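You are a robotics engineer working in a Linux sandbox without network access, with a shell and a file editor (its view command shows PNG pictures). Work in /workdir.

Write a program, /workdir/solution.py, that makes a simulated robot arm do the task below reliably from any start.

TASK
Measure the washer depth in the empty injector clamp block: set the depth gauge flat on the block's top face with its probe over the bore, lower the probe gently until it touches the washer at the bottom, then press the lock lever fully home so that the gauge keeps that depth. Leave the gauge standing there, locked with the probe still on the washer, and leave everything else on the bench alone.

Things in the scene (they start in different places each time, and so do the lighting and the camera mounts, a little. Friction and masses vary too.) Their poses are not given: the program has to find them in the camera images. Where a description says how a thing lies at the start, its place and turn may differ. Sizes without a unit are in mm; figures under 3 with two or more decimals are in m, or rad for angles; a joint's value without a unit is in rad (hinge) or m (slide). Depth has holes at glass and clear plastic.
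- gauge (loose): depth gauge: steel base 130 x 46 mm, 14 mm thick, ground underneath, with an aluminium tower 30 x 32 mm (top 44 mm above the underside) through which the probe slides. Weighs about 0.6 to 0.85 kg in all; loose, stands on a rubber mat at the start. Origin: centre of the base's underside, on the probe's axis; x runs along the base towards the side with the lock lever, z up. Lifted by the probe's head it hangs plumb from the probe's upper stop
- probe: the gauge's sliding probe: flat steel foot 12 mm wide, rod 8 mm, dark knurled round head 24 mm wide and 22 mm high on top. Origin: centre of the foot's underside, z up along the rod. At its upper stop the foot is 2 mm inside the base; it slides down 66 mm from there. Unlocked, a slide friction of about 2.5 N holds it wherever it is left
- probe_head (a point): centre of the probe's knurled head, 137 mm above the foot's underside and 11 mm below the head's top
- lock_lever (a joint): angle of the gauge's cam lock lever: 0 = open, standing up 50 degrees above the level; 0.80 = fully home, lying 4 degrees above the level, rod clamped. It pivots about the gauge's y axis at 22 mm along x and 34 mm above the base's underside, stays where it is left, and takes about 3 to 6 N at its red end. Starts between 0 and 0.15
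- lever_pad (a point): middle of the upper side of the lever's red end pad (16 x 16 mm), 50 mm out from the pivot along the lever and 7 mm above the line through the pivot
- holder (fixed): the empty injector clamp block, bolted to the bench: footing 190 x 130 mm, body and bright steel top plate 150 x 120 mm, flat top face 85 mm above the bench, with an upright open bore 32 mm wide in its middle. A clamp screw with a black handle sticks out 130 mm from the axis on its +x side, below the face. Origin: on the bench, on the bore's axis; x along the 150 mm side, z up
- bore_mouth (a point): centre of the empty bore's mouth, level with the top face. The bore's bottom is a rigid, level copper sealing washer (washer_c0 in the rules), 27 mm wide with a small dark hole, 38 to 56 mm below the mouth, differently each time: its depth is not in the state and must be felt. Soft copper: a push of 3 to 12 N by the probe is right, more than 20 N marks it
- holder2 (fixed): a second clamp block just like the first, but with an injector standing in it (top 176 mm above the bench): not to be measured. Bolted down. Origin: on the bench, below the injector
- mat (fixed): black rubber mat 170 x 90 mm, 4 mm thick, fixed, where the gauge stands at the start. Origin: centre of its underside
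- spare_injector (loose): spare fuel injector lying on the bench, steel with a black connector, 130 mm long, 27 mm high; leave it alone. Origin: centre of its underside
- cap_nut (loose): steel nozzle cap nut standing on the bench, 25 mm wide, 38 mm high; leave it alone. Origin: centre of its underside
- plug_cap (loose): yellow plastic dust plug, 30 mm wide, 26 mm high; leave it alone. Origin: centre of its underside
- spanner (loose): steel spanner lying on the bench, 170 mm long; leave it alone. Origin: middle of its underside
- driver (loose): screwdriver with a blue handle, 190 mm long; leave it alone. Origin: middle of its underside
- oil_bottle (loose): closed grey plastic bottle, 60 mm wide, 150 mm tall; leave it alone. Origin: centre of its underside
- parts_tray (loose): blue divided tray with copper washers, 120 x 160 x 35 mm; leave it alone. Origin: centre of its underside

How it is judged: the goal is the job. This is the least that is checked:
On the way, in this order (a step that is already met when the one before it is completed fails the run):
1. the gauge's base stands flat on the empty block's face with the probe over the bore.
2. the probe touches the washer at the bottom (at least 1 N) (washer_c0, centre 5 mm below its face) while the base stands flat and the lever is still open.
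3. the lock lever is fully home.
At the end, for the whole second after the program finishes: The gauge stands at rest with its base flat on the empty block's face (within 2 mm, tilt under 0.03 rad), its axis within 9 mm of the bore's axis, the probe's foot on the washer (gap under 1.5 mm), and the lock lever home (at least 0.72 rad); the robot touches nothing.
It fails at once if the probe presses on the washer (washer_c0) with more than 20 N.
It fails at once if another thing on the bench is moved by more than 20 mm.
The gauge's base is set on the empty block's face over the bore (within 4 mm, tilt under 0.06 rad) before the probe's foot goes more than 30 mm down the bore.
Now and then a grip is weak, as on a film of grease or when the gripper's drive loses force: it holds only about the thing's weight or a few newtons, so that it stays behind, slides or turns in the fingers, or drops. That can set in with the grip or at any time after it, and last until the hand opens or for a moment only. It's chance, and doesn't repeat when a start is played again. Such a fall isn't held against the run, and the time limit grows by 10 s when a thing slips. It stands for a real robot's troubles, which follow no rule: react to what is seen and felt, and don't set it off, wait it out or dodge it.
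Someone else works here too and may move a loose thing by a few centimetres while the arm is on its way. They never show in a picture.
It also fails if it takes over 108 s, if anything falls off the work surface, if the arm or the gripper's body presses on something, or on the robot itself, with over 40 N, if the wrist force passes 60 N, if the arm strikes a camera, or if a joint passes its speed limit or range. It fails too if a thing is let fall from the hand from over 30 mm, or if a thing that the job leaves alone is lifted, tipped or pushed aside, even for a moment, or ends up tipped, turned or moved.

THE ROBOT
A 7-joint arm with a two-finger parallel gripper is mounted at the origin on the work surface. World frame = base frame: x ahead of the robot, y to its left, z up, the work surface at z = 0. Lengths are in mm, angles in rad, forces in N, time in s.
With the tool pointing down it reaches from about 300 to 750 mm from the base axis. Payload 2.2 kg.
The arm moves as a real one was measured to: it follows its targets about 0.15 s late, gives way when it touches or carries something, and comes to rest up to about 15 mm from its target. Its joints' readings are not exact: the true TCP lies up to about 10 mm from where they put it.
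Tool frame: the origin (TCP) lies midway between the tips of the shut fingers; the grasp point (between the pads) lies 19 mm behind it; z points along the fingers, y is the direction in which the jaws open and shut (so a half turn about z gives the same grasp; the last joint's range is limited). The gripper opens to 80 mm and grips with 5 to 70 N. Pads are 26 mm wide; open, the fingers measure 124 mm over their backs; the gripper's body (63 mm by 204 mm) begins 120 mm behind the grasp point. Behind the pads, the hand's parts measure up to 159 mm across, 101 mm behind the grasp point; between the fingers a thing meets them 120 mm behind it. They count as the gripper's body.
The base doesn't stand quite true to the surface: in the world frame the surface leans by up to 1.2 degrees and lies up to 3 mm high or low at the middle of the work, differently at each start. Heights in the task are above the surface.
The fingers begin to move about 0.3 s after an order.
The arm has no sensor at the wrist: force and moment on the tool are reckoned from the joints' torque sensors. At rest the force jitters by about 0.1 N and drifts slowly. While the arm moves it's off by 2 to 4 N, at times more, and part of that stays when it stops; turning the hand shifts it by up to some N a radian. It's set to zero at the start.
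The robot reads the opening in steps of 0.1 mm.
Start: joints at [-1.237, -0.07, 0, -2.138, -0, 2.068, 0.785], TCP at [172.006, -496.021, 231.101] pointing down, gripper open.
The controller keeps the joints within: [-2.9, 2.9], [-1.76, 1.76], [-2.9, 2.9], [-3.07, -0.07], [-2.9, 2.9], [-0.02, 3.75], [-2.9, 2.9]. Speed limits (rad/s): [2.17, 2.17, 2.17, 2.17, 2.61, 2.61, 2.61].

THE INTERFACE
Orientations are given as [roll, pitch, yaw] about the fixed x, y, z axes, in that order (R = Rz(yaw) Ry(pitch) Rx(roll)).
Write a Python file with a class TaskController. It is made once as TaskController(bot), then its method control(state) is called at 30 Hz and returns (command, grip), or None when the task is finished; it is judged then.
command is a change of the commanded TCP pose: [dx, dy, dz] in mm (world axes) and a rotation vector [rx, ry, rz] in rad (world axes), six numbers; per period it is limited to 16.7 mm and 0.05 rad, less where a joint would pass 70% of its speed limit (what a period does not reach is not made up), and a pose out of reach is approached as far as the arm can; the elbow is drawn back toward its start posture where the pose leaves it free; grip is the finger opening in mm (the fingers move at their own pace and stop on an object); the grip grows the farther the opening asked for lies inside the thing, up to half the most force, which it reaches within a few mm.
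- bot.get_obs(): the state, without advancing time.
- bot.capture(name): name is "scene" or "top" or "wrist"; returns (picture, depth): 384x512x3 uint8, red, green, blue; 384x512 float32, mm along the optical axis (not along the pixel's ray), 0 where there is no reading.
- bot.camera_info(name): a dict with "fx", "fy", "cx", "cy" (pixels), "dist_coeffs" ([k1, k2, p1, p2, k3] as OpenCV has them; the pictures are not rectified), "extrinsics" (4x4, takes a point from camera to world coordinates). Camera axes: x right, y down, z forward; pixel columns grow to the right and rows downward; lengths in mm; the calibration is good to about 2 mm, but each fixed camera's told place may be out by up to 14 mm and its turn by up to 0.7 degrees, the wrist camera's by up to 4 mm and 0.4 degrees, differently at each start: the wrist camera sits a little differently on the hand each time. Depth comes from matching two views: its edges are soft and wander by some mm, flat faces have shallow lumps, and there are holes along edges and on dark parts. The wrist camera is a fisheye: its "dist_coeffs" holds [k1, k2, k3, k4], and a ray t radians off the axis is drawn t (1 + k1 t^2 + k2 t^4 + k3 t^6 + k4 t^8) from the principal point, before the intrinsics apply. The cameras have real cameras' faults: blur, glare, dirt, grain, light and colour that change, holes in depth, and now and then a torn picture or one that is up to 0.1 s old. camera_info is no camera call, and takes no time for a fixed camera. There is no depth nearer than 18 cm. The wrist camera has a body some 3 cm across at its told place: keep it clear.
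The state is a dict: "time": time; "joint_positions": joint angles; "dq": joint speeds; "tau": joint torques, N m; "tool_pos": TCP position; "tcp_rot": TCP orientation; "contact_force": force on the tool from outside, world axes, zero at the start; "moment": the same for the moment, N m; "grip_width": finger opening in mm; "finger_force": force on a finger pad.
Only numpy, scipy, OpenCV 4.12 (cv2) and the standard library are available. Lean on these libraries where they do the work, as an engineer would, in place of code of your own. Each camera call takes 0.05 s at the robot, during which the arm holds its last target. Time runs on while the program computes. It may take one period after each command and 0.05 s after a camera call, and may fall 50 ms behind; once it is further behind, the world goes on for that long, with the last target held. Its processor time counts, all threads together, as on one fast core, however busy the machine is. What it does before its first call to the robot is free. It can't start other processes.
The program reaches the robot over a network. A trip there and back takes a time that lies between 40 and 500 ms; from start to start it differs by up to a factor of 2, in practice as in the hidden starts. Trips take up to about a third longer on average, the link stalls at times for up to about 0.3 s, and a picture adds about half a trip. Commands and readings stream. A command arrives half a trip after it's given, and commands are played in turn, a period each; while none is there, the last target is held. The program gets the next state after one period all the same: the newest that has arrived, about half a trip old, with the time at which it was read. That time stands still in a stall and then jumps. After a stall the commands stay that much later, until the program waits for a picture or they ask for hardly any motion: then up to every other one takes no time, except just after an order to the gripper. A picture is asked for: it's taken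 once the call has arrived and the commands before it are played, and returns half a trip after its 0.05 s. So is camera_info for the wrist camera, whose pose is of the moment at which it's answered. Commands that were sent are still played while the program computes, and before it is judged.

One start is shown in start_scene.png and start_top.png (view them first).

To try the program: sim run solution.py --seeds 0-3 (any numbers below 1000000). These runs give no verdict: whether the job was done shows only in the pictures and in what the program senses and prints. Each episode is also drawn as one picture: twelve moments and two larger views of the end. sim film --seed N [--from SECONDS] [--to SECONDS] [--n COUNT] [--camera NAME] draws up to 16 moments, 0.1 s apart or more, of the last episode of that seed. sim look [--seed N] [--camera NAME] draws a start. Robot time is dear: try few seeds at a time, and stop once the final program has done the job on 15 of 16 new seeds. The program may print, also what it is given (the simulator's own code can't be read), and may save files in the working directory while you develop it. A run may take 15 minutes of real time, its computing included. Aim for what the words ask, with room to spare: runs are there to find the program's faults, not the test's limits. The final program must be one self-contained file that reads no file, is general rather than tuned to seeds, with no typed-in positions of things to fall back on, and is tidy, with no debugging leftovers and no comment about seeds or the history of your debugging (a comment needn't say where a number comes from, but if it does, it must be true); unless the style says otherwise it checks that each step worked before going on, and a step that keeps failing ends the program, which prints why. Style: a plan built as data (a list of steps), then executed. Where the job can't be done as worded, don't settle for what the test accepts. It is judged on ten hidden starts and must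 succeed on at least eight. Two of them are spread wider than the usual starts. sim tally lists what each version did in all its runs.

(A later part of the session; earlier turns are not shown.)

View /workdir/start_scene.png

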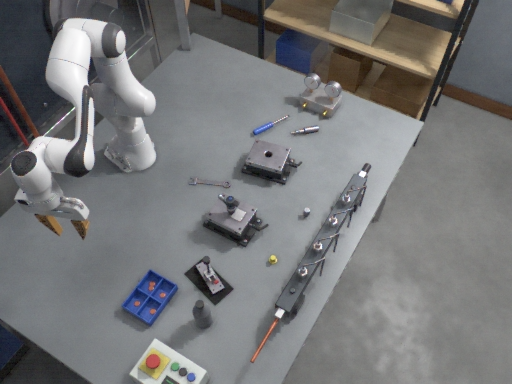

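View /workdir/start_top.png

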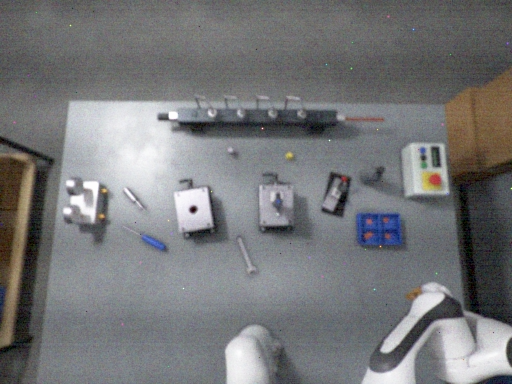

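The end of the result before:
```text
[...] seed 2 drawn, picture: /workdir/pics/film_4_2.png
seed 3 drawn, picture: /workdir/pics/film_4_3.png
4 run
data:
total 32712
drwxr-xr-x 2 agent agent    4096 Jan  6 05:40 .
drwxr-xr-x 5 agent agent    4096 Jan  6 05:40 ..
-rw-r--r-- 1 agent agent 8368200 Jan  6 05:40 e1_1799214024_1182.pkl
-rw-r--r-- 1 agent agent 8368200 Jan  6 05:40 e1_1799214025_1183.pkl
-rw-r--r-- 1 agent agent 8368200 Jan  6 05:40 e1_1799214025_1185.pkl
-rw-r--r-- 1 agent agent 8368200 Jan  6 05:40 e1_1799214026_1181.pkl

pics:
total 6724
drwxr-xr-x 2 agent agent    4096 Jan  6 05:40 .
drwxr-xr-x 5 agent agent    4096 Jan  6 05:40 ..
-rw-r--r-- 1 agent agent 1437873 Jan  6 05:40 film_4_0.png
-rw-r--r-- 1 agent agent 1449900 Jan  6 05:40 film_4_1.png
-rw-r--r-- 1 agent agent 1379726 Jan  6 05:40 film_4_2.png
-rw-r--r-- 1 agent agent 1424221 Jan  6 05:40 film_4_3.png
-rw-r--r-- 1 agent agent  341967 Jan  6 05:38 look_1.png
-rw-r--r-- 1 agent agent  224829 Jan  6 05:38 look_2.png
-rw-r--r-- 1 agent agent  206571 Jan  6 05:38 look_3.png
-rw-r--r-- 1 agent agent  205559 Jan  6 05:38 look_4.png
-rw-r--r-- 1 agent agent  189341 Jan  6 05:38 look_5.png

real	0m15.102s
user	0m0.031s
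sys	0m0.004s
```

```bash
cd /workdir; cat > dev/v1.py <<'EOF'
import pickle,glob,numpy as np,cv2
from scipy.spatial.transform import Rotation as Rot
np.set_printoptions(precision=3,suppress=True,linewidth=150)
fs=sorted(glob.glob('data/e1_*'),key=lambda f:f.split('_')[-1])
rows=[]
def dc(d,lo,hi):
    c=cv2.applyColorMap(np.clip((d-lo)/(hi-lo)*255,0,255).astype(np.uint8),cv2.COLORMAP_TURBO); c[d==0]=0; return c
for f in fs:
    log,caps=pickle.load(open(f,'rb'))
    for n,im,d,ci,o in caps:
        if n=='wrist':
            T=np.eye(4);T[:3,:3]=Rot.from_euler('xyz',o['tcp_rot']).as_matrix();T[:3,3]=o['tool_pos']
            X=np.linalg.inv(T)@ci['extrinsics']; print(X[:3,3],Rot.from_matrix(X[:3,:3]).as_euler('xyz'),o['tool_pos'],o['tcp_rot'],o['contact_force'])
    rows.append(np.hstack([caps[3][1][...,::-1],dc(caps[3][2],300,600),caps[4][1][...,::-1],dc(caps[4][2],300,600)]))
cv2.imwrite('pics/a.png',np.vstack(rows))
log,caps=pickle.load(open(fs[0],'rb'))
for st,p,r in log[::4]: print('%.2f'%st['time'],p,st['tool_pos']-p,st['contact_force'],(Rot.from_euler('xyz',st['tcp_rot'])*Rot.from_rotvec(r).inv()).as_rotvec())
EOF
python3 dev/v1.py
```

View /workdir/pics/a.png

```text
[  66.826   -1.02  -185.384] [-0.228 -0.001  1.571] [ 171.956 -495.873  229.448] [ 3.142  0.003 -1.237] [-0.068  0.063  0.135]
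[  66.825   -1.026 -185.375] [-0.228 -0.001  1.571] [ 423.568 -199.967  348.14 ] [ 3.137 -0.027 -0.007] [0.487 4.113 1.003]
[  66.83    -1.018 -185.375] [-0.228 -0.001  1.571] [443.36   99.924 299.555] [-3.136  0.011  0.018] [1.524 3.467 1.11 ]
[  66.827   -1.03  -185.378] [-0.228 -0.001  1.571] [ 171.948 -495.877  229.452] [ 3.142  0.003 -1.237] [ 0.132 -0.255  0.078]
[  66.833   -1.038 -185.38 ] [-0.228 -0.001  1.571] [ 423.564 -199.962  348.131] [ 3.137 -0.027 -0.007] [-6.279 -2.283 -1.357]
[  66.824   -1.032 -185.396] [-0.228 -0.001  1.571] [443.33   99.924 299.534] [-3.136  0.011  0.018] [-5.049 -1.58  -0.643]
[  66.827   -1.01  -185.364] [-0.228 -0.001  1.571] [ 171.964 -495.876  229.461] [ 3.142  0.003 -1.237] [ 0.108 -0.151  0.12 ]
[  66.828   -1.011 -185.386] [-0.228 -0.001  1.571] [ 423.539 -199.937  348.129] [ 3.137 -0.027 -0.007] [1.211 0.57  1.358]
[  66.831   -1.017 -185.383] [-0.228 -0.001  1.571] [443.331  99.935 299.557] [-3.136  0.011  0.018] [-0.239  0.333 -0.672]
[  66.826   -1.005 -185.374] [-0.228 -0.001  1.571] [ 171.976 -495.864  229.464] [-3.142  0.003 -1.237] [-0.088 -0.182 -0.092]
[  66.828   -1.018 -185.381] [-0.228 -0.001  1.571] [ 423.538 -199.94   348.123] [ 3.137 -0.027 -0.007] [-2.767 -0.013 -1.028]
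[  66.832   -1.017 -185.376] [-0.228 -0.001  1.571] [443.333  99.922 299.574] [-3.136  0.011  0.018] [-0.938 -1.375 -1.759]
0.00 [ 171.968 -495.852  229.449] [-0.011 -0.013 -0.005] [0. 0. 0.] [ 0.  0. -0.]
2.10 [ 173.218 -494.36   230.057] [-1.261 -1.516 -0.597] [-0.088  0.08   0.287] [-0.     0.    -0.006]
2.16 [ 178.557 -487.992  232.651] [-6.592 -7.867 -3.206] [-0.165 -0.002  0.114] [ 0.     0.    -0.033]
2.38 [ 189.697 -474.705  238.066] [-17.743 -21.161  -8.623] [-0.108  0.079  0.095] [ 0.     0.    -0.089]
2.51 [ 207.115 -453.929  246.531] [-35.152 -41.93  -17.088] [-0.219  0.195  0.09 ] [ 0.     0.    -0.175]
2.61 [ 230.289 -426.287  257.794] [-58.252 -69.538 -28.368] [-0.565  0.115  0.043] [ 0.     0.001 -0.291]
2.77 [ 257.933 -393.313  271.23 ] [ -80.187 -100.59   -41.359] [-1.47   0.147 -0.677] [-0.     0.001 -0.415]
2.89 [ 288.233 -357.172  285.957] [ -98.14  -130.289  -53.015] [-1.535 -0.559 -0.364] [-0.004 -0.    -0.527]
3.03 [ 319.078 -320.38   300.949] [-109.211 -147.749  -59.583] [ 0.963  0.273 -0.52 ] [-0.004  0.003 -0.601]
3.15 [ 348.3   -285.523  315.152] [-117.933 -158.935  -62.794] [ 0.55   0.849 -0.827] [-0.007  0.007 -0.655]
3.27 [ 373.909 -254.977  327.598] [-119.07  -160.173  -62.349] [-0.442  0.231  0.075] [-0.01   0.007 -0.672]
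3.41 [ 394.324 -230.627  337.52 ] [-106.968 -144.455  -55.646] [1.417 1.428 0.331] [-0.013  0.004 -0.621]
3.50 [ 408.61  -213.585  344.464] [ -99.888 -134.643  -51.774] [ 2.534  2.233 -1.741] [-0.015  0.001 -0.589]
3.71 [ 416.718 -203.914  348.405] [-63.787 -85.419 -35.703] [ 2.06   3.781 -1.225] [-0.024 -0.009 -0.398]
3.83 [ 419.713 -200.343  349.86 ] [-45.263 -61.261 -26.151] [ 1.859  4.024 -1.652] [-0.028 -0.014 -0.297]
3.93 [ 420. -200.  350.] [-28.992 -40.591 -16.922] [3.052 4.321 0.569] [-0.032 -0.018 -0.207]
4.06 [ 420. -200.  350.] [-15.249 -22.2    -8.334] [ 1.444  4.503 -0.632] [-0.034 -0.021 -0.123]
4.23 [ 420. -200.  350.] [-2.932 -7.657 -2.56 ] [ 1.529  3.931 -0.627] [-0.032 -0.022 -0.051]
4.37 [ 420. -200.  350.] [ 1.359 -3.833 -2.004] [ 0.084  4.831 -0.669] [-0.028 -0.02  -0.027]
4.51 [ 420. -200.  350.] [ 2.206 -3.603 -2.396] [ 0.095  3.688 -1.104] [-0.024 -0.018 -0.02 ]
4.58 [ 420. -200.  350.] [ 2.125 -3.673 -2.404] [-0.004  3.911 -0.932] [-0.021 -0.019 -0.019]
4.69 [ 420. -200.  350.] [ 2.18  -3.219 -2.172] [-0.196  3.899 -0.77 ] [-0.019 -0.02  -0.018]
4.79 [ 420. -200.  350.] [ 2.438 -2.491 -1.914] [ 0.295  4.28  -0.481] [-0.017 -0.021 -0.016]
6.01 [ 420.08  -199.198  349.866] [ 3.478 -0.754 -1.723] [0.513 4.108 0.899] [-0.005 -0.027 -0.007]
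6.12 [ 420.882 -191.179  348.53 ] [ 2.676 -8.788 -0.402] [0.537 4.097 0.948] [-0.005 -0.027 -0.007]
6.27 [ 422.932 -170.677  345.113] [  0.636 -29.27    3.025] [0.415 4.115 0.945] [-0.005 -0.027 -0.007]
6.36 [ 426.296 -137.037  339.506] [ -2.743 -62.934   8.621] [0.529 4.118 0.929] [-0.005 -0.027 -0.007]
6.53 [430.695 -93.049 332.175] [  -6.951 -106.505   16.027] [1.004 3.818 0.903] [-0.004 -0.027 -0.005]
6.66 [435.625 -43.752 323.959] [ -11.37  -153.684   24.134] [1.027 3.712 1.087] [-0.003 -0.026 -0.001]
6.81 [440.477   4.768 315.872] [ -13.272 -189.949   31.218] [1.937 3.15  1.318] [ 0.    -0.019  0.015]
6.94 [444.657  46.574 308.904] [ -11.958 -205.811   33.155] [2.523 2.658 1.139] [ 0.001 -0.007  0.024]
7.04 [447.708  77.077 303.821] [ -11.572 -205.453   32.677] [ 2.278  2.363 -0.882] [0.001 0.005 0.029]
7.20 [449.424  94.235 300.961] [ -11.724 -162.389   27.177] [1.648 2.65  0.25 ] [0.    0.02  0.034]
7.32 [449.975  99.754 300.041] [ -13.171 -122.522   22.043] [0.974 4.139 1.028] [-0.003  0.028  0.036]
7.44 [450. 100. 300.] [-11.625 -79.154  15.17 ] [ 0.307  5.358 -1.382] [-0.009  0.025  0.036]
7.57 [450. 100. 300.] [-10.347 -44.415   9.576] [1.288 5.174 0.194] [-0.016  0.017  0.034]
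7.71 [450. 100. 300.] [ -8.489 -17.906   4.608] [2.15  5.385 0.527] [-0.019  0.01   0.031]
7.87 [450. 100. 300.] [-6.861 -4.286 -0.128] [ 2.022  4.363 -0.   ] [-0.015  0.008  0.026]
8.00 [450. 100. 300.] [-6.246 -2.033 -1.454] [2.355 3.211 0.658] [-0.01   0.009  0.022]
8.12 [450. 100. 300.] [-6.122 -2.293 -0.82 ] [1.878 3.187 1.06 ] [-0.004  0.009  0.02 ]
8.25 [450. 100. 300.] [-6.307 -1.267 -0.124] [1.765 4.071 0.665] [0.002 0.009 0.018]
8.39 [450. 100. 300.] [-6.621 -0.393 -0.039] [1.7   3.468 0.784] [0.004 0.009 0.018]
```

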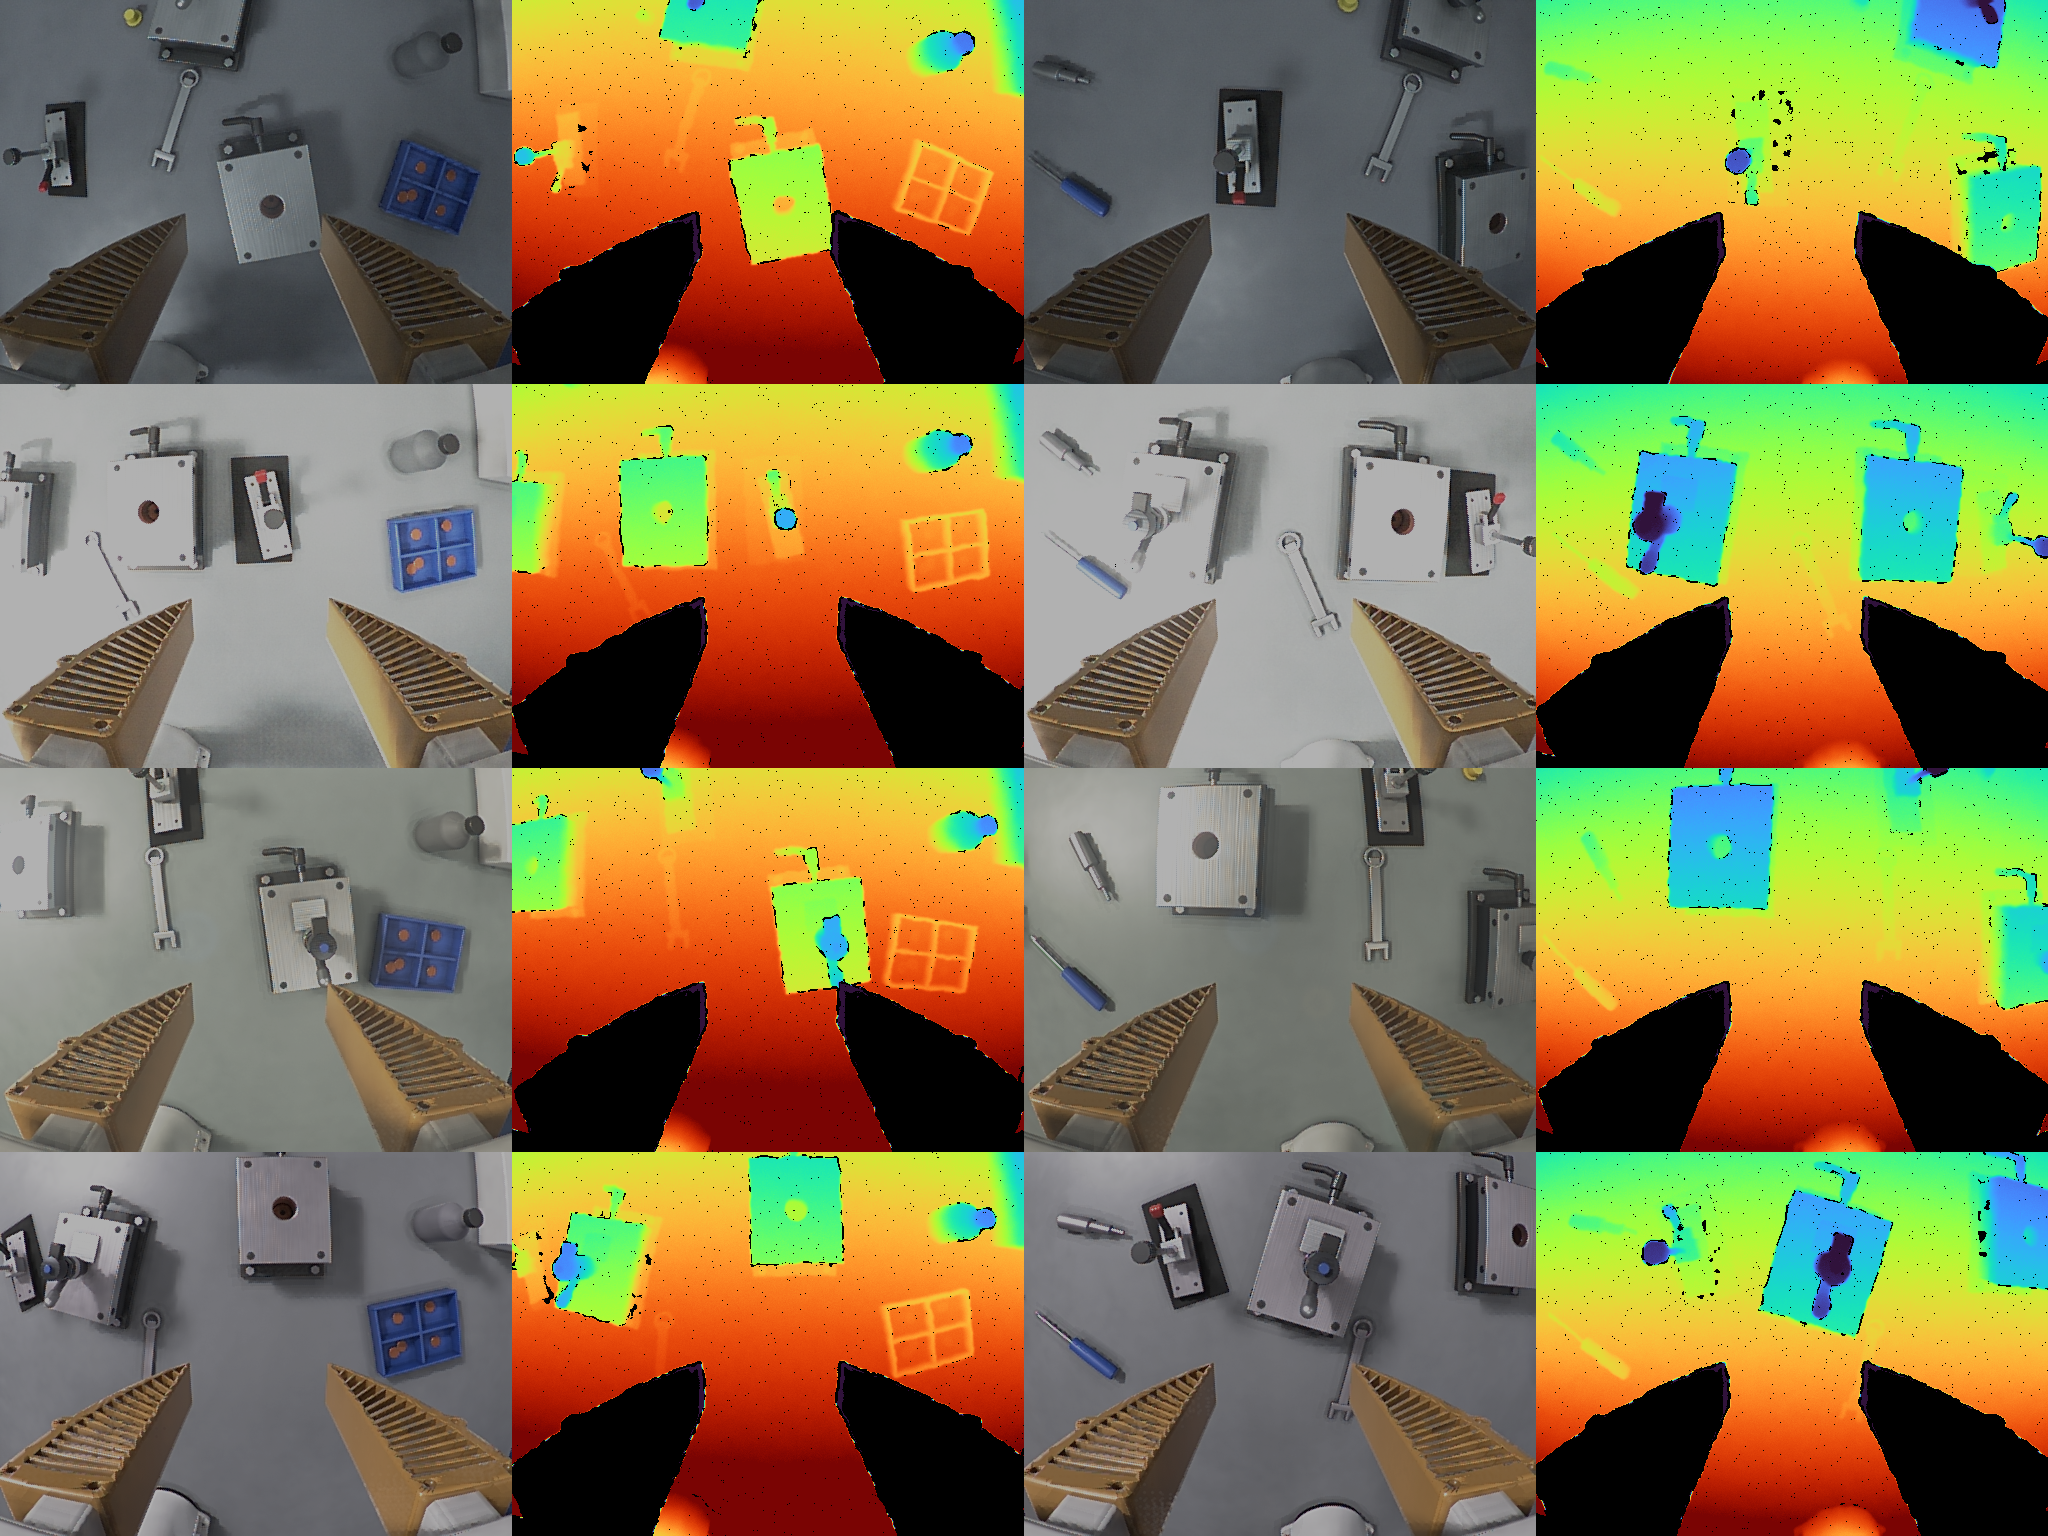

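```bash
cd /workdir; cat > dev/v2.py <<'EOF'
import pickle,glob,numpy as np,cv2
np.set_printoptions(precision=3,suppress=True,linewidth=150)
fs=sorted(glob.glob('data/e1_*'),key=lambda f:f.split('_')[-1])
def rays(ci,fish):
    K=np.array([[ci['fx'],0,ci['cx']],[0,ci['fy'],ci['cy']],[0,0,1]])
    uv=np.stack(np.meshgrid(np.arange(512.),np.arange(384.)),-1).reshape(-1,1,2)
    n=cv2.fisheye.undistortPoints(uv,K,ci['dist_coeffs']) if fish else cv2.undistortPoints(uv,K,ci['dist_coeffs'])
    return np.dstack([n.reshape(384,512,2),np.ones((384,512))])
rows=[]
for f in fs:
    log,caps=pickle.load(open(f,'rb')); r=[]
    for k in (0,1,3,4):
        n,im,d,ci,o=caps[k]; E=ci['extrinsics']
        P=(rays(ci,n=='wrist')*d[...,None])@E[:3,:3].T+E[:3,3]
        m=(d>0)&(abs(P[...,2])<25)&(P[...,0]>250)&(P[...,0]<720)&(abs(P[...,1])<400)
        Q=P[m]
        for it in range(4):
            A=np.c_[Q[:,0]-500,Q[:,1],np.ones(len(Q))]; c=np.linalg.lstsq(A,Q[:,2],rcond=None)[0]; e=Q[:,2]-A@c; Q=Q[abs(e)<2*e.std()]
        print(n,c*[1000,1000,1],e.std())
        h=P[...,2]-(P[...,0]-500)*c[0]-P[...,1]*c[1]-c[2]
        v=cv2.applyColorMap(np.clip((h+10)/200*255,0,255).astype(np.uint8),cv2.COLORMAP_TURBO); v[d==0]=0
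        if k==0: v=cv2.resize(v[96:288,128:384],None,fx=2,fy=2,interpolation=0)
        if k==1: v=cv2.resize(v[120:312,110:366],None,fx=2,fy=2,interpolation=0)
        r.append(v)
    rows.append(np.hstack(r))
cv2.imwrite('pics/a.png',np.vstack(rows))
EOF
python3 dev/v2.py
```

View /workdir/pics/a.png

```text
top [-21.533  10.06   -9.558] 3.2422781606714732
scene [-13.64    3.203  -2.145] 4.6630941742786165
wrist [ -6.419 -18.908   1.138] 0.9064050994758838
wrist [ 3.538 -9.026  5.75 ] 0.8573983457257629
top [-4.763 13.507  9.487] 2.95778130262281
scene [-6.469  8.535 20.242] 3.3133366129082398
wrist [10.347 -3.021  6.587] 0.9212020537889322
wrist [20.192  6.971  9.648] 0.8409075864564359
top [ 8.193 15.946  9.965] 3.168885177351726
scene [ 0.169 23.139  7.995] 4.887368253332983
wrist [15.765 -9.309 -3.037] 0.9283105894864906
wrist [25.779  0.971  2.969] 0.8515146373383585
top [17.1   -0.918  2.795] 3.1984526482937423
scene [ 19.05    4.274 -13.712] 4.708443275369164
wrist [ 30.151 -11.436  -1.122] 0.905413025748324
wrist [39.953 -1.066  2.769] 0.8798355524049974
```

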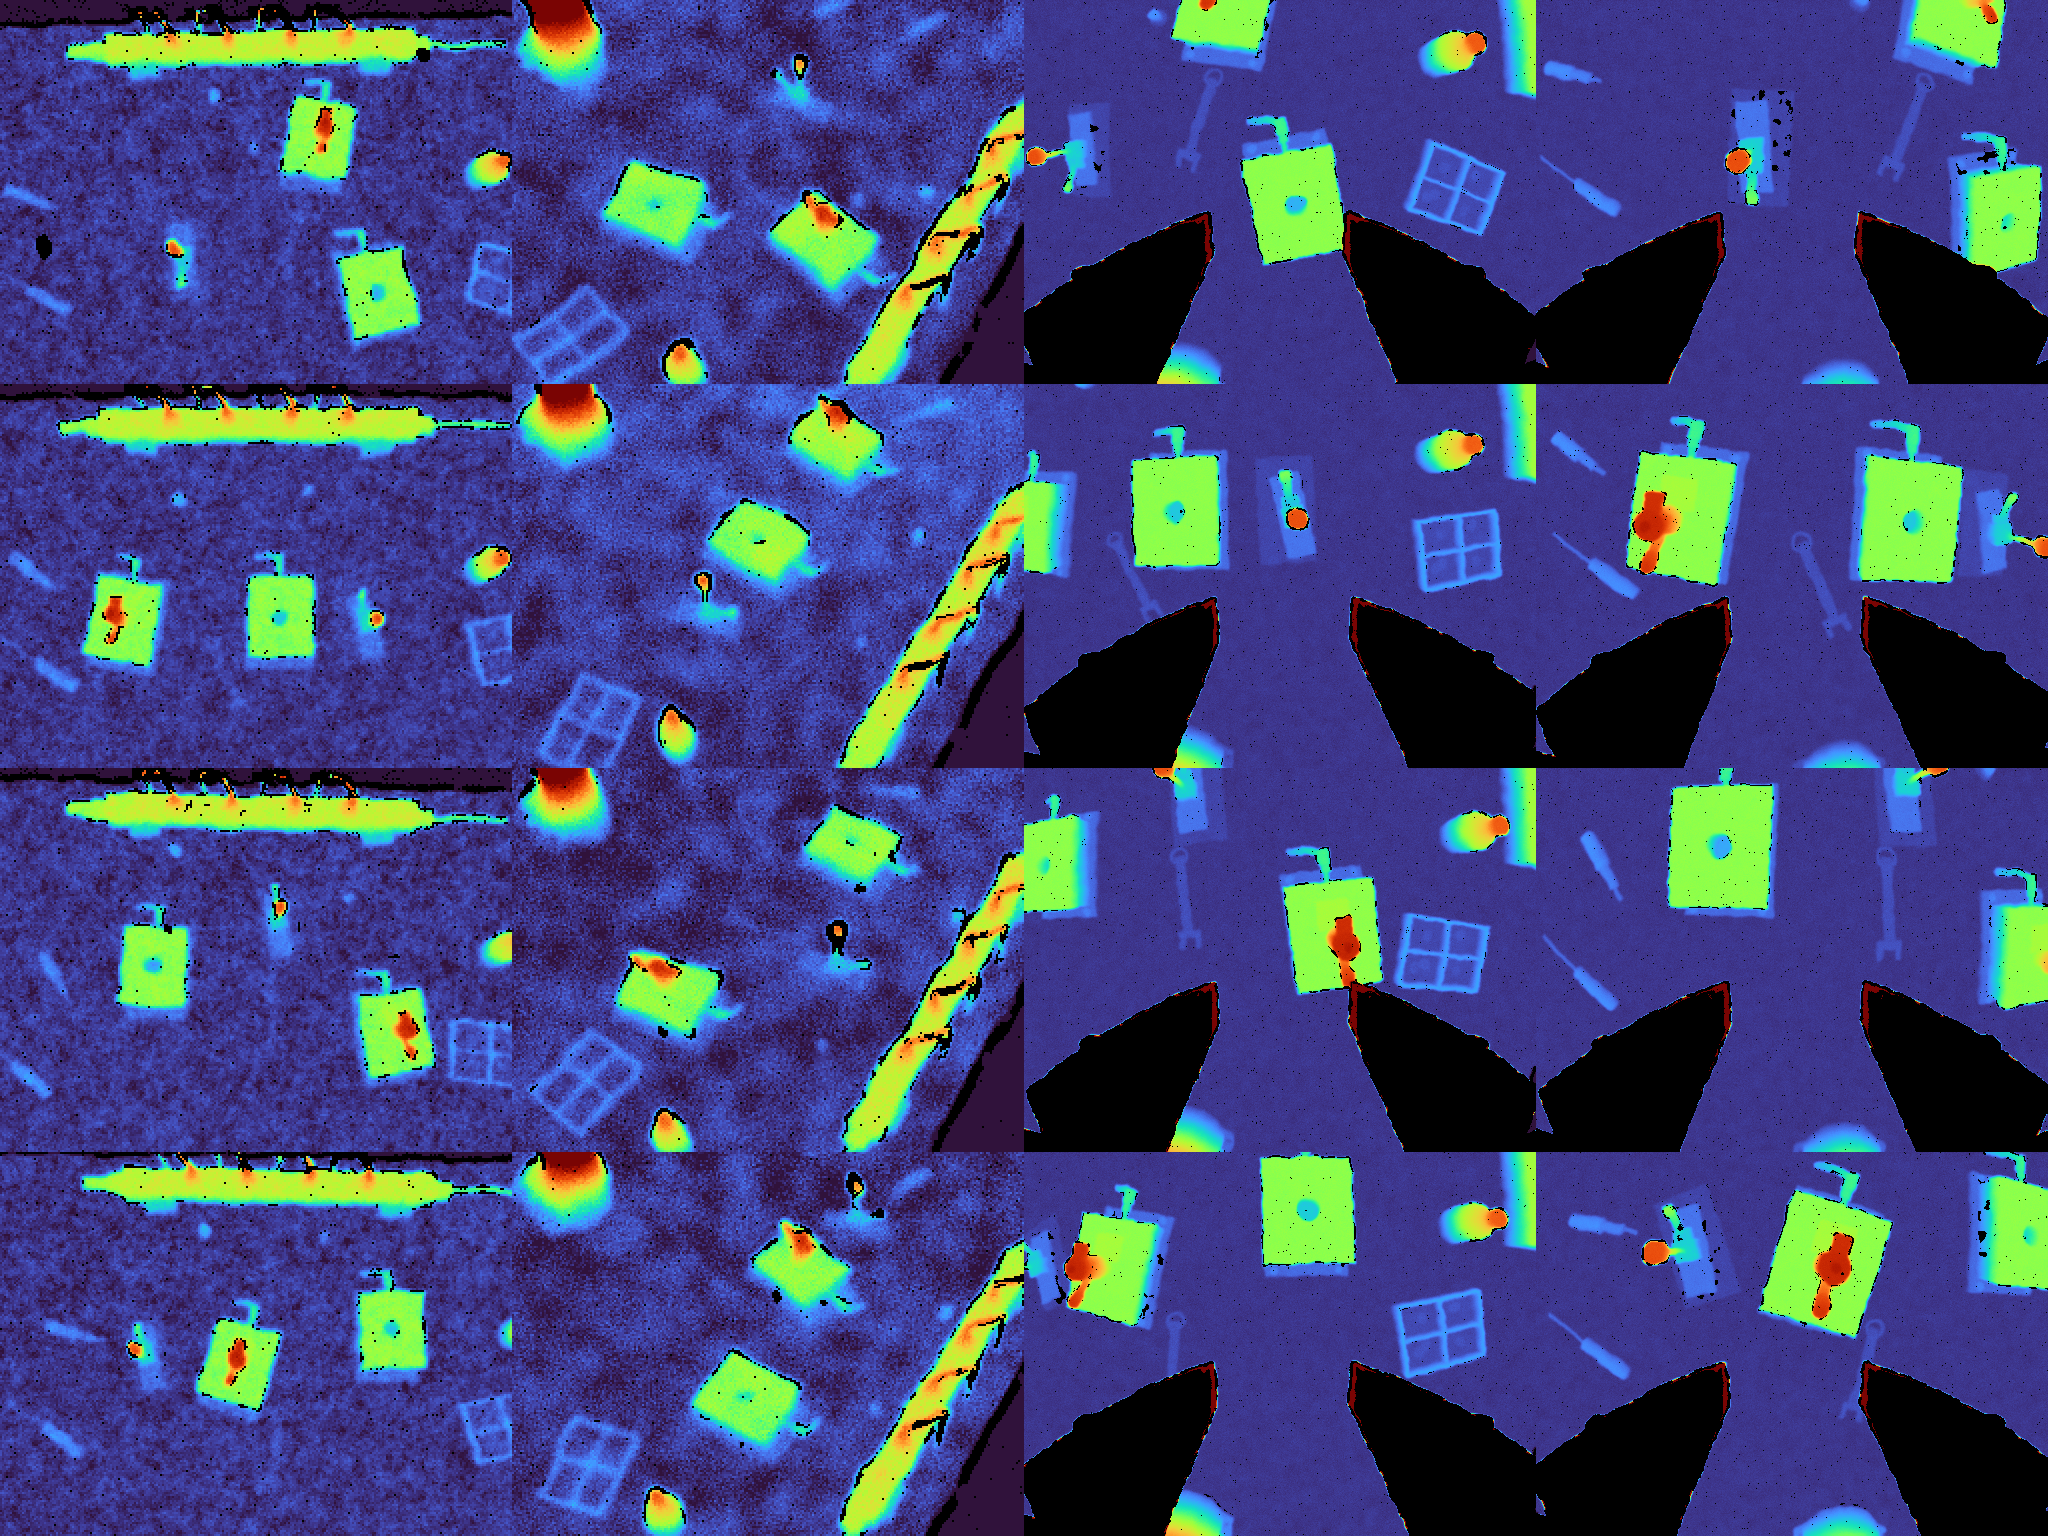

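```bash
cd /workdir; cat > dev/explore2.py <<'EOF'
import numpy as np, pickle, time, os, cv2
from scipy.spatial.transform import Rotation as Rot
np.set_printoptions(precision=2,suppress=True)
def rays(ci,fish):
    K=np.array([[ci['fx'],0,ci['cx']],[0,ci['fy'],ci['cy']],[0,0,1]])
    uv=np.stack(np.meshgrid(np.arange(512.),np.arange(384.)),-1).reshape(-1,1,2)
    n=cv2.fisheye.undistortPoints(uv,K,ci['dist_coeffs']) if fish else cv2.undistortPoints(uv,K,ci['dist_coeffs'])
    return np.dstack([n.reshape(384,512,2),np.ones((384,512))])
def down(y): return Rot.from_euler('xyz',[np.pi,0,y])
class TaskController:
    def __init__(s, bot):
        s.bot=bot; s.log=[]; s.caps=[]; s.g=s.run(); s.st=None; s.grip=80; s.tag=''; s.r={}
        s.bp=np.zeros(3); s.br=Rot.identity()
    def cap(s,n):
        im,d=s.bot.capture(n); o=s.bot.get_obs(); ci=s.bot.camera_info(n)
        s.caps.append((n,im,d,ci,o,s.tag))
        if n not in s.r: s.r[n]=rays(ci,n=='wrist')
        E=ci['extrinsics']; P=(s.r[n]*d[...,None])@E[:3,:3].T+E[:3,3]
        m=(d>0)&(abs(P[...,2])<30)&(P[...,0]>250)&(P[...,0]<720)&(abs(P[...,1])<400); Q=P[m][::7]
        for it in range(5):
            A=np.c_[Q[:,:2],np.ones(len(Q))]; c=np.linalg.lstsq(A,Q[:,2],rcond=None)[0]; e=Q[:,2]-A@c; Q=Q[abs(e)<2*e.std()]
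        h=P[...,2]-P[...,:2]@c[:2]-c[2]; h[d<205]=-100
        return im,P,h
    def blobs(s,P,m):
        n,l=cv2.connectedComponents(m.astype(np.uint8))
        return [l==i for i in range(1,n) if (l==i).sum()>8]
    def move(s,p,R,T,lin=False):
        n=int(T*30); p0=s.p.copy(); R0=s.R; p=np.array(p)+s.bp; R=s.br*R; rv=(R*R0.inv()).as_rotvec()
        for i in range(1,n+1):
            u=i/n
            if not lin: u=u**3*(10-15*u+6*u*u)
            pn=p0+(np.array(p)-p0)*u; Rn=Rot.from_rotvec(rv*u)*R0
            c=np.r_[pn-s.p,(Rn*s.R.inv()).as_rotvec()]; s.p=pn; s.R=Rn
            yield c,s.grip
    def wait(s,T):
        for i in range(int(T*30)): yield np.zeros(6),s.grip
    def goto(s,p,R,T,k=2):
        yield from s.move(p,R,T)
        for i in range(k+1):
            yield from s.wait(1.0)
            e=p-s.st['tool_pos']; er=R*Rot.from_euler('xyz',s.st['tcp_rot']).inv()
            print(s.tag,i,e,er.as_rotvec()*1000,s.st['contact_force'])
            if i==k: break
            s.bp=s.bp+e; s.br=er*s.br
            yield from s.move(p,R,0.2)
    def head(s,P,h,g):
        m=(np.linalg.norm(P[...,:2]-g[:2],axis=-1)<45)&(h>146)&(h<170); return np.median(P[m],0)
    def run(s):
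        s.p=np.array(s.st['tool_pos'],float); s.R=Rot.from_euler('xyz',s.st['tcp_rot'])
        im,P,h=s.cap('top'); s.cap('wrist')
        zone=(P[...,0]>300)&(P[...,0]<740)&(abs(P[...,1])<330)
        for b in s.blobs(P,zone&(h>70)):
            (cx,cy),(w,l),a=cv2.minAreaRect(P[b][:,:2].astype(np.float32)); print(cx,cy,w,l,h[b].max())
            if min(w,l)>100 and h[b].max()<110: B=np.array([cx,cy,85]); 
            if max(w,l)<80 and min(w,l)<40 and h[b].max()>130: G=np.array([cx,cy,150])
        s.tag='block'
        yield from s.goto(B+[-40,0,130],down(0),3,0)
        im,P,h=s.cap('wrist')
        m=(np.linalg.norm(P[...,:2]-B[:2],axis=-1)<130)&(abs(h-85)<4); b=max(s.blobs(P,m),key=np.sum)
        (cx,cy),(w,l),a=cv2.minAreaRect(P[b][:,:2].astype(np.float32)); B=np.array([cx,cy,P[b][:,2].mean()]); by=(np.radians(a)+np.pi/4)%(np.pi/2)-np.pi/4; print('B',B,by,w,l)
        s.tag='gauge'
        yield from s.goto(G+[-40,0,90],down(0),2,0)
        im,P,h=s.cap('wrist'); G=s.head(P,h,G)
        m=(np.linalg.norm(P[...,:2]-G[:2],axis=-1)<75)&(np.linalg.norm(P[...,:2]-G[:2],axis=-1)>35)&(h>60)&(h<92)&(im[...,0]>1.5*im[...,1].astype(float))
        v=np.median(P[m],0)-G; gy=np.arctan2(v[1],v[0]); ty=(gy+np.pi/2)%np.pi-np.pi/2; sg=np.sign(np.cos(gy)); print('G',G,gy)
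        s.tag='pre'
        yield from s.goto(G+[0,0,25],down(ty),1.5,2)
        im,P,h=s.cap('wrist'); G=s.head(P,h,G); print(G)
        s.tag='grasp'
        yield from s.goto(G+[0,0,-28],down(ty),1.5,2); s.cap('wrist')
        s.grip=10; yield from s.wait(2); s.cap('wrist'); print(s.st['grip_width'],s.st['finger_force'])
        s.tag='lift'
        yield from s.goto(G+[0,0,-28+200],down(ty),2.5,0); s.cap('wrist')
        s.tag='carry'
        yield from s.move(B+[0,0,122+120],down(by),2.5)
        yield from s.goto(B+[0,0,122+15],down(by),2,2); s.cap('wrist')
        s.tag='lower'
        yield from s.move(B+[0,0,122-15],down(by),4,True); yield from s.wait(1); s.cap('wrist')
        yield from s.move(B+[0,0,122-30],down(by),2,True)
        s.tag='probe'; z=122-30; f=[]
        while z>50:
            z-=0.1; yield from s.move(B+[0,0,z],down(by),1.01/30); f.append(s.st['contact_force'][2])
            if len(f)>30 and f[-1]>np.median(f[:30])+7: break
        s.tag='hold'; yield from s.wait(1.5); s.cap('wrist')
        s.grip=80; yield from s.wait(1.5)
        s.tag='up'; ex=np.array([np.cos(by),np.sin(by),0])
        yield from s.move(B+[0,0,140],down(by),1.5)
        yield from s.goto(B+[0,0,150]+ex*(-50+sg*30),down(by),1,0); im,P,h=s.cap('wrist')
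        m=(np.linalg.norm(P[...,:2]-B[:2],axis=-1)<75)&(h>145)&(h<177)&(im[...,0]>1.5*im[...,1].astype(float))
        L=np.median(P[m],0); print('L',L-B)
        s.grip=0; s.tag='lever'
        yield from s.move(L+[0,0,60]+ex*sg*6,down(by),1)
        yield from s.goto(L+[0,0,20]+ex*sg*6,down(by),1,1); s.cap('wrist')
        piv=L-sg*ex*28.5-[0,0,41.5]
        yield from s.move(L+[0,0,6]+ex*sg*6,down(by),2,True)
        s.tag='press'; f0=s.st['contact_force'][2]
        for a in np.arange(0.87,-0.4,-0.004):
            yield from s.move(piv+sg*ex*(34.5+(np.cos(max(a,0.07))-np.cos(.87))*50)+[0,0,47.5+58*(np.sin(a)-np.sin(.87))],down(by),1.01/30)
            if s.st['contact_force'][2]-f0>16: break
        yield from s.wait(1); s.cap('wrist')
        s.tag='end'; s.grip=80
        yield from s.move(s.st['tool_pos']+[0,0,90],down(by),1.5)
        yield from s.goto(B+[0,0,150]+ex*(-50+sg*30),down(by),1,0); s.cap('wrist')
    def control(s,st):
        s.st=st
        try: r=next(s.g,None)
        except Exception:
            import traceback; print(traceback.format_exc()); r=None
        s.log.append((st,s.p.copy(),s.R.as_rotvec(),s.tag))
        if r is None: pickle.dump((s.log,s.caps),open('/workdir/data/e2_%d.pkl'%(os.getpid()),'wb'))
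        return r
EOF
time sim run dev/explore2.py --seeds 0-1; ls data
```

```text
seed 0: ran (87.46 s, 0.07 s of it while the program computed)
  peaks (forces smoothed over 0.04 s; joint_speed as a share of its limit): {'wrist_N': 18.86, 'joint_speed': 0.3}
  printed:
    486.06756591796875 252.8926239013672 120.6216049194336 149.81451416015625 178.75780532153172
    490.40887451171875 -38.15754318237305 150.23570251464844 117.42200469970703 94.10160678931777
    478.71923828125 -214.1309356689453 30.419025421142578 23.544864654541016 158.90161079800876
    block 0 [ 6.39 -1.63 -0.07] [-5.78 -7.13  5.93] [-5.73 -1.79 -1.1 ]
    B [485.77 -48.41  92.9 ] -0.0015686018820568748 123.06043243408203 150.6094207763672
    gauge 0 [-3.64 -1.88  1.65] [ 2.24 28.76 16.81] [-4.65 -1.08 -0.58]
    G [ 474.36 -218.03  159.84] 0.22669826430778595
    pre 0 [ 5.72 -2.69  0.17] [-4.89 -8.49 16.  ] [-7.08 -3.09 -1.53]
    pre 1 [ 0.17 -0.73 -0.21] [-0.74 -0.04 -0.11] [-6.29 -2.39 -0.54]
    pre 2 [ 0.26 -0.21 -0.18] [-0.55  0.13  0.02] [-6.36 -2.42 -0.39]
    [ 475.33 -216.46  159.32]
    grasp 0 [-2.87  1.78 -1.18] [-1.73 -6.93 -3.12] [-6.02 -2.41 -0.57]
    grasp 1 [-1.65  1.17  2.71] [-0.24 -3.6  -3.23] [-5.18 -2.86 -0.03]
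    grasp 2 [-1.06  0.82  0.67] [ 0.89 -0.73 -3.3 ] [-5.18 -2.31 -0.9 ]
    20.916 34.99997556209564
    lift 0 [-3.87  1.6  10.11] [ 9.43 25.22 -3.68] [-6.11 -3.31 -6.63]
    carry 0 [ 5.17 -0.81  4.82] [ -2.46  -8.48 -29.08] [-5.54 -2.15 -6.37]
    carry 1 [ 1.07 -1.14  3.39] [-3.38  4.54  1.1 ] [-6.4  -1.66 -7.67]
    carry 2 [-2.33  0.1  -0.47] [ 1.2  12.35 -0.18] [-5.73 -1.52 -7.53]
    up 0 [-14.9    1.09  -8.19] [ 4.86 35.28  5.08] [-5.04 -0.91 -1.56]
    L [57.53 -1.75 75.5 ]
    lever 0 [ -4.23   0.68 -10.2 ] [-1.64  6.54  0.79] [-5.4  -1.42  0.29]
    lever 1 [ 0.26 -0.23  0.55] [0.16 0.67 0.08] [-4.74 -1.92 -0.32]
    end 0 [-5.49 -1.2   0.27] [ 7.09 19.68  9.81] [-5.82 -3.09 -0.7 ]
seed 1: ran (93.25 s, 0.07 s of it while the program computed)
  peaks (forces smoothed over 0.04 s; joint_speed as a share of its limit): {'wrist_N': 21.8, 'joint_speed': 0.3}
  printed:
    663.3974609375 -94.01268005371094 122.49079895019531 154.37210083007812 178.6697564365718
    450.081787109375 186.65159606933594 40.73001480102539 18.996084213256836 157.39276864083394
    365.4501647949219 -196.01409912109375 144.07716369628906 126.4905776977539 94.90946687892202
    block 0 [ 1.99 -1.05 -0.02] [-13.11 -21.94  14.03] [1.17 4.49 0.97]
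    B [ 372.51 -219.5    92.02] 0.18693268645862593 151.29783630371094 123.41389465332031
    gauge 0 [1.9  0.44 0.61] [ -5.54   9.14 -17.49] [1.07 4.57 0.08]
    G [459.52 160.9  159.5 ] -3.063046142830044
    pre 0 [6.77 0.76 0.1 ] [ -0.06 -10.36  16.87] [0.93 4.12 1.27]
    pre 1 [ 0.51  0.07 -0.02] [-0.07 -0.51  1.52] [1.35 5.03 0.06]
    pre 2 [ 0.32  0.08 -0.26] [-0.4  -0.12 -1.66] [1.29 5.11 0.21]
    [461.2  160.79 158.59]
    grasp 0 [-2.9  -1.18 -1.43] [ 0.3  -7.89 -5.37] [0.98 4.32 0.96]
    grasp 1 [-1.58 -0.52  2.59] [ 0.11 -3.65 -6.9 ] [1.38 3.52 0.38]
    grasp 2 [-1.48 -0.5   0.9 ] [-0.78 -0.67 -7.14] [1.34 2.63 0.71]
    20.916 34.99999210238457
    lift 0 [-4.18 -0.73 11.14] [-3.95 26.12 -8.47] [ 2.3   4.79 -8.33]
    carry 0 [ 4.95 -0.35  4.97] [-3.21 -9.52  3.91] [ 0.67  4.19 -6.33]
    carry 1 [ 0.46 -0.36  3.48] [0.79 3.06 0.1 ] [-0.2   4.78 -6.53]
    carry 2 [-1.67  0.72  0.53] [4.2  8.2  0.08] [ 0.73  4.51 -7.61]
    up 0 [-14.23   1.76  -9.62] [-2.83 43.49  5.13] [1.31 3.93 0.36]
    L [-59.22  -9.8   74.09]
    lever 0 [ -3.93   0.57 -10.89] [ -3.83  10.25 -14.66] [ 1.41  4.25 -0.24]
    lever 1 [-0.21 -0.82  0.61] [ -3.74   4.39 -12.37] [2.04 4.12 1.56]
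    end 0 [-6.9   5.85  4.95] [21.33 29.87  8.93] [ 0.8   4.7  -1.28]
seed 0 drawn, picture: /workdir/pics/film_6_0.png
seed 1 drawn, picture: /workdir/pics/film_6_1.png
2 run
e1_1799214024_1182.pkl
e1_1799214025_1183.pkl
e1_1799214025_1185.pkl
e1_1799214026_1181.pkl
e2_5100.pkl
e2_5101.pkl

real	1m17.687s
user	0m0.027s
sys	0m0.004s
```

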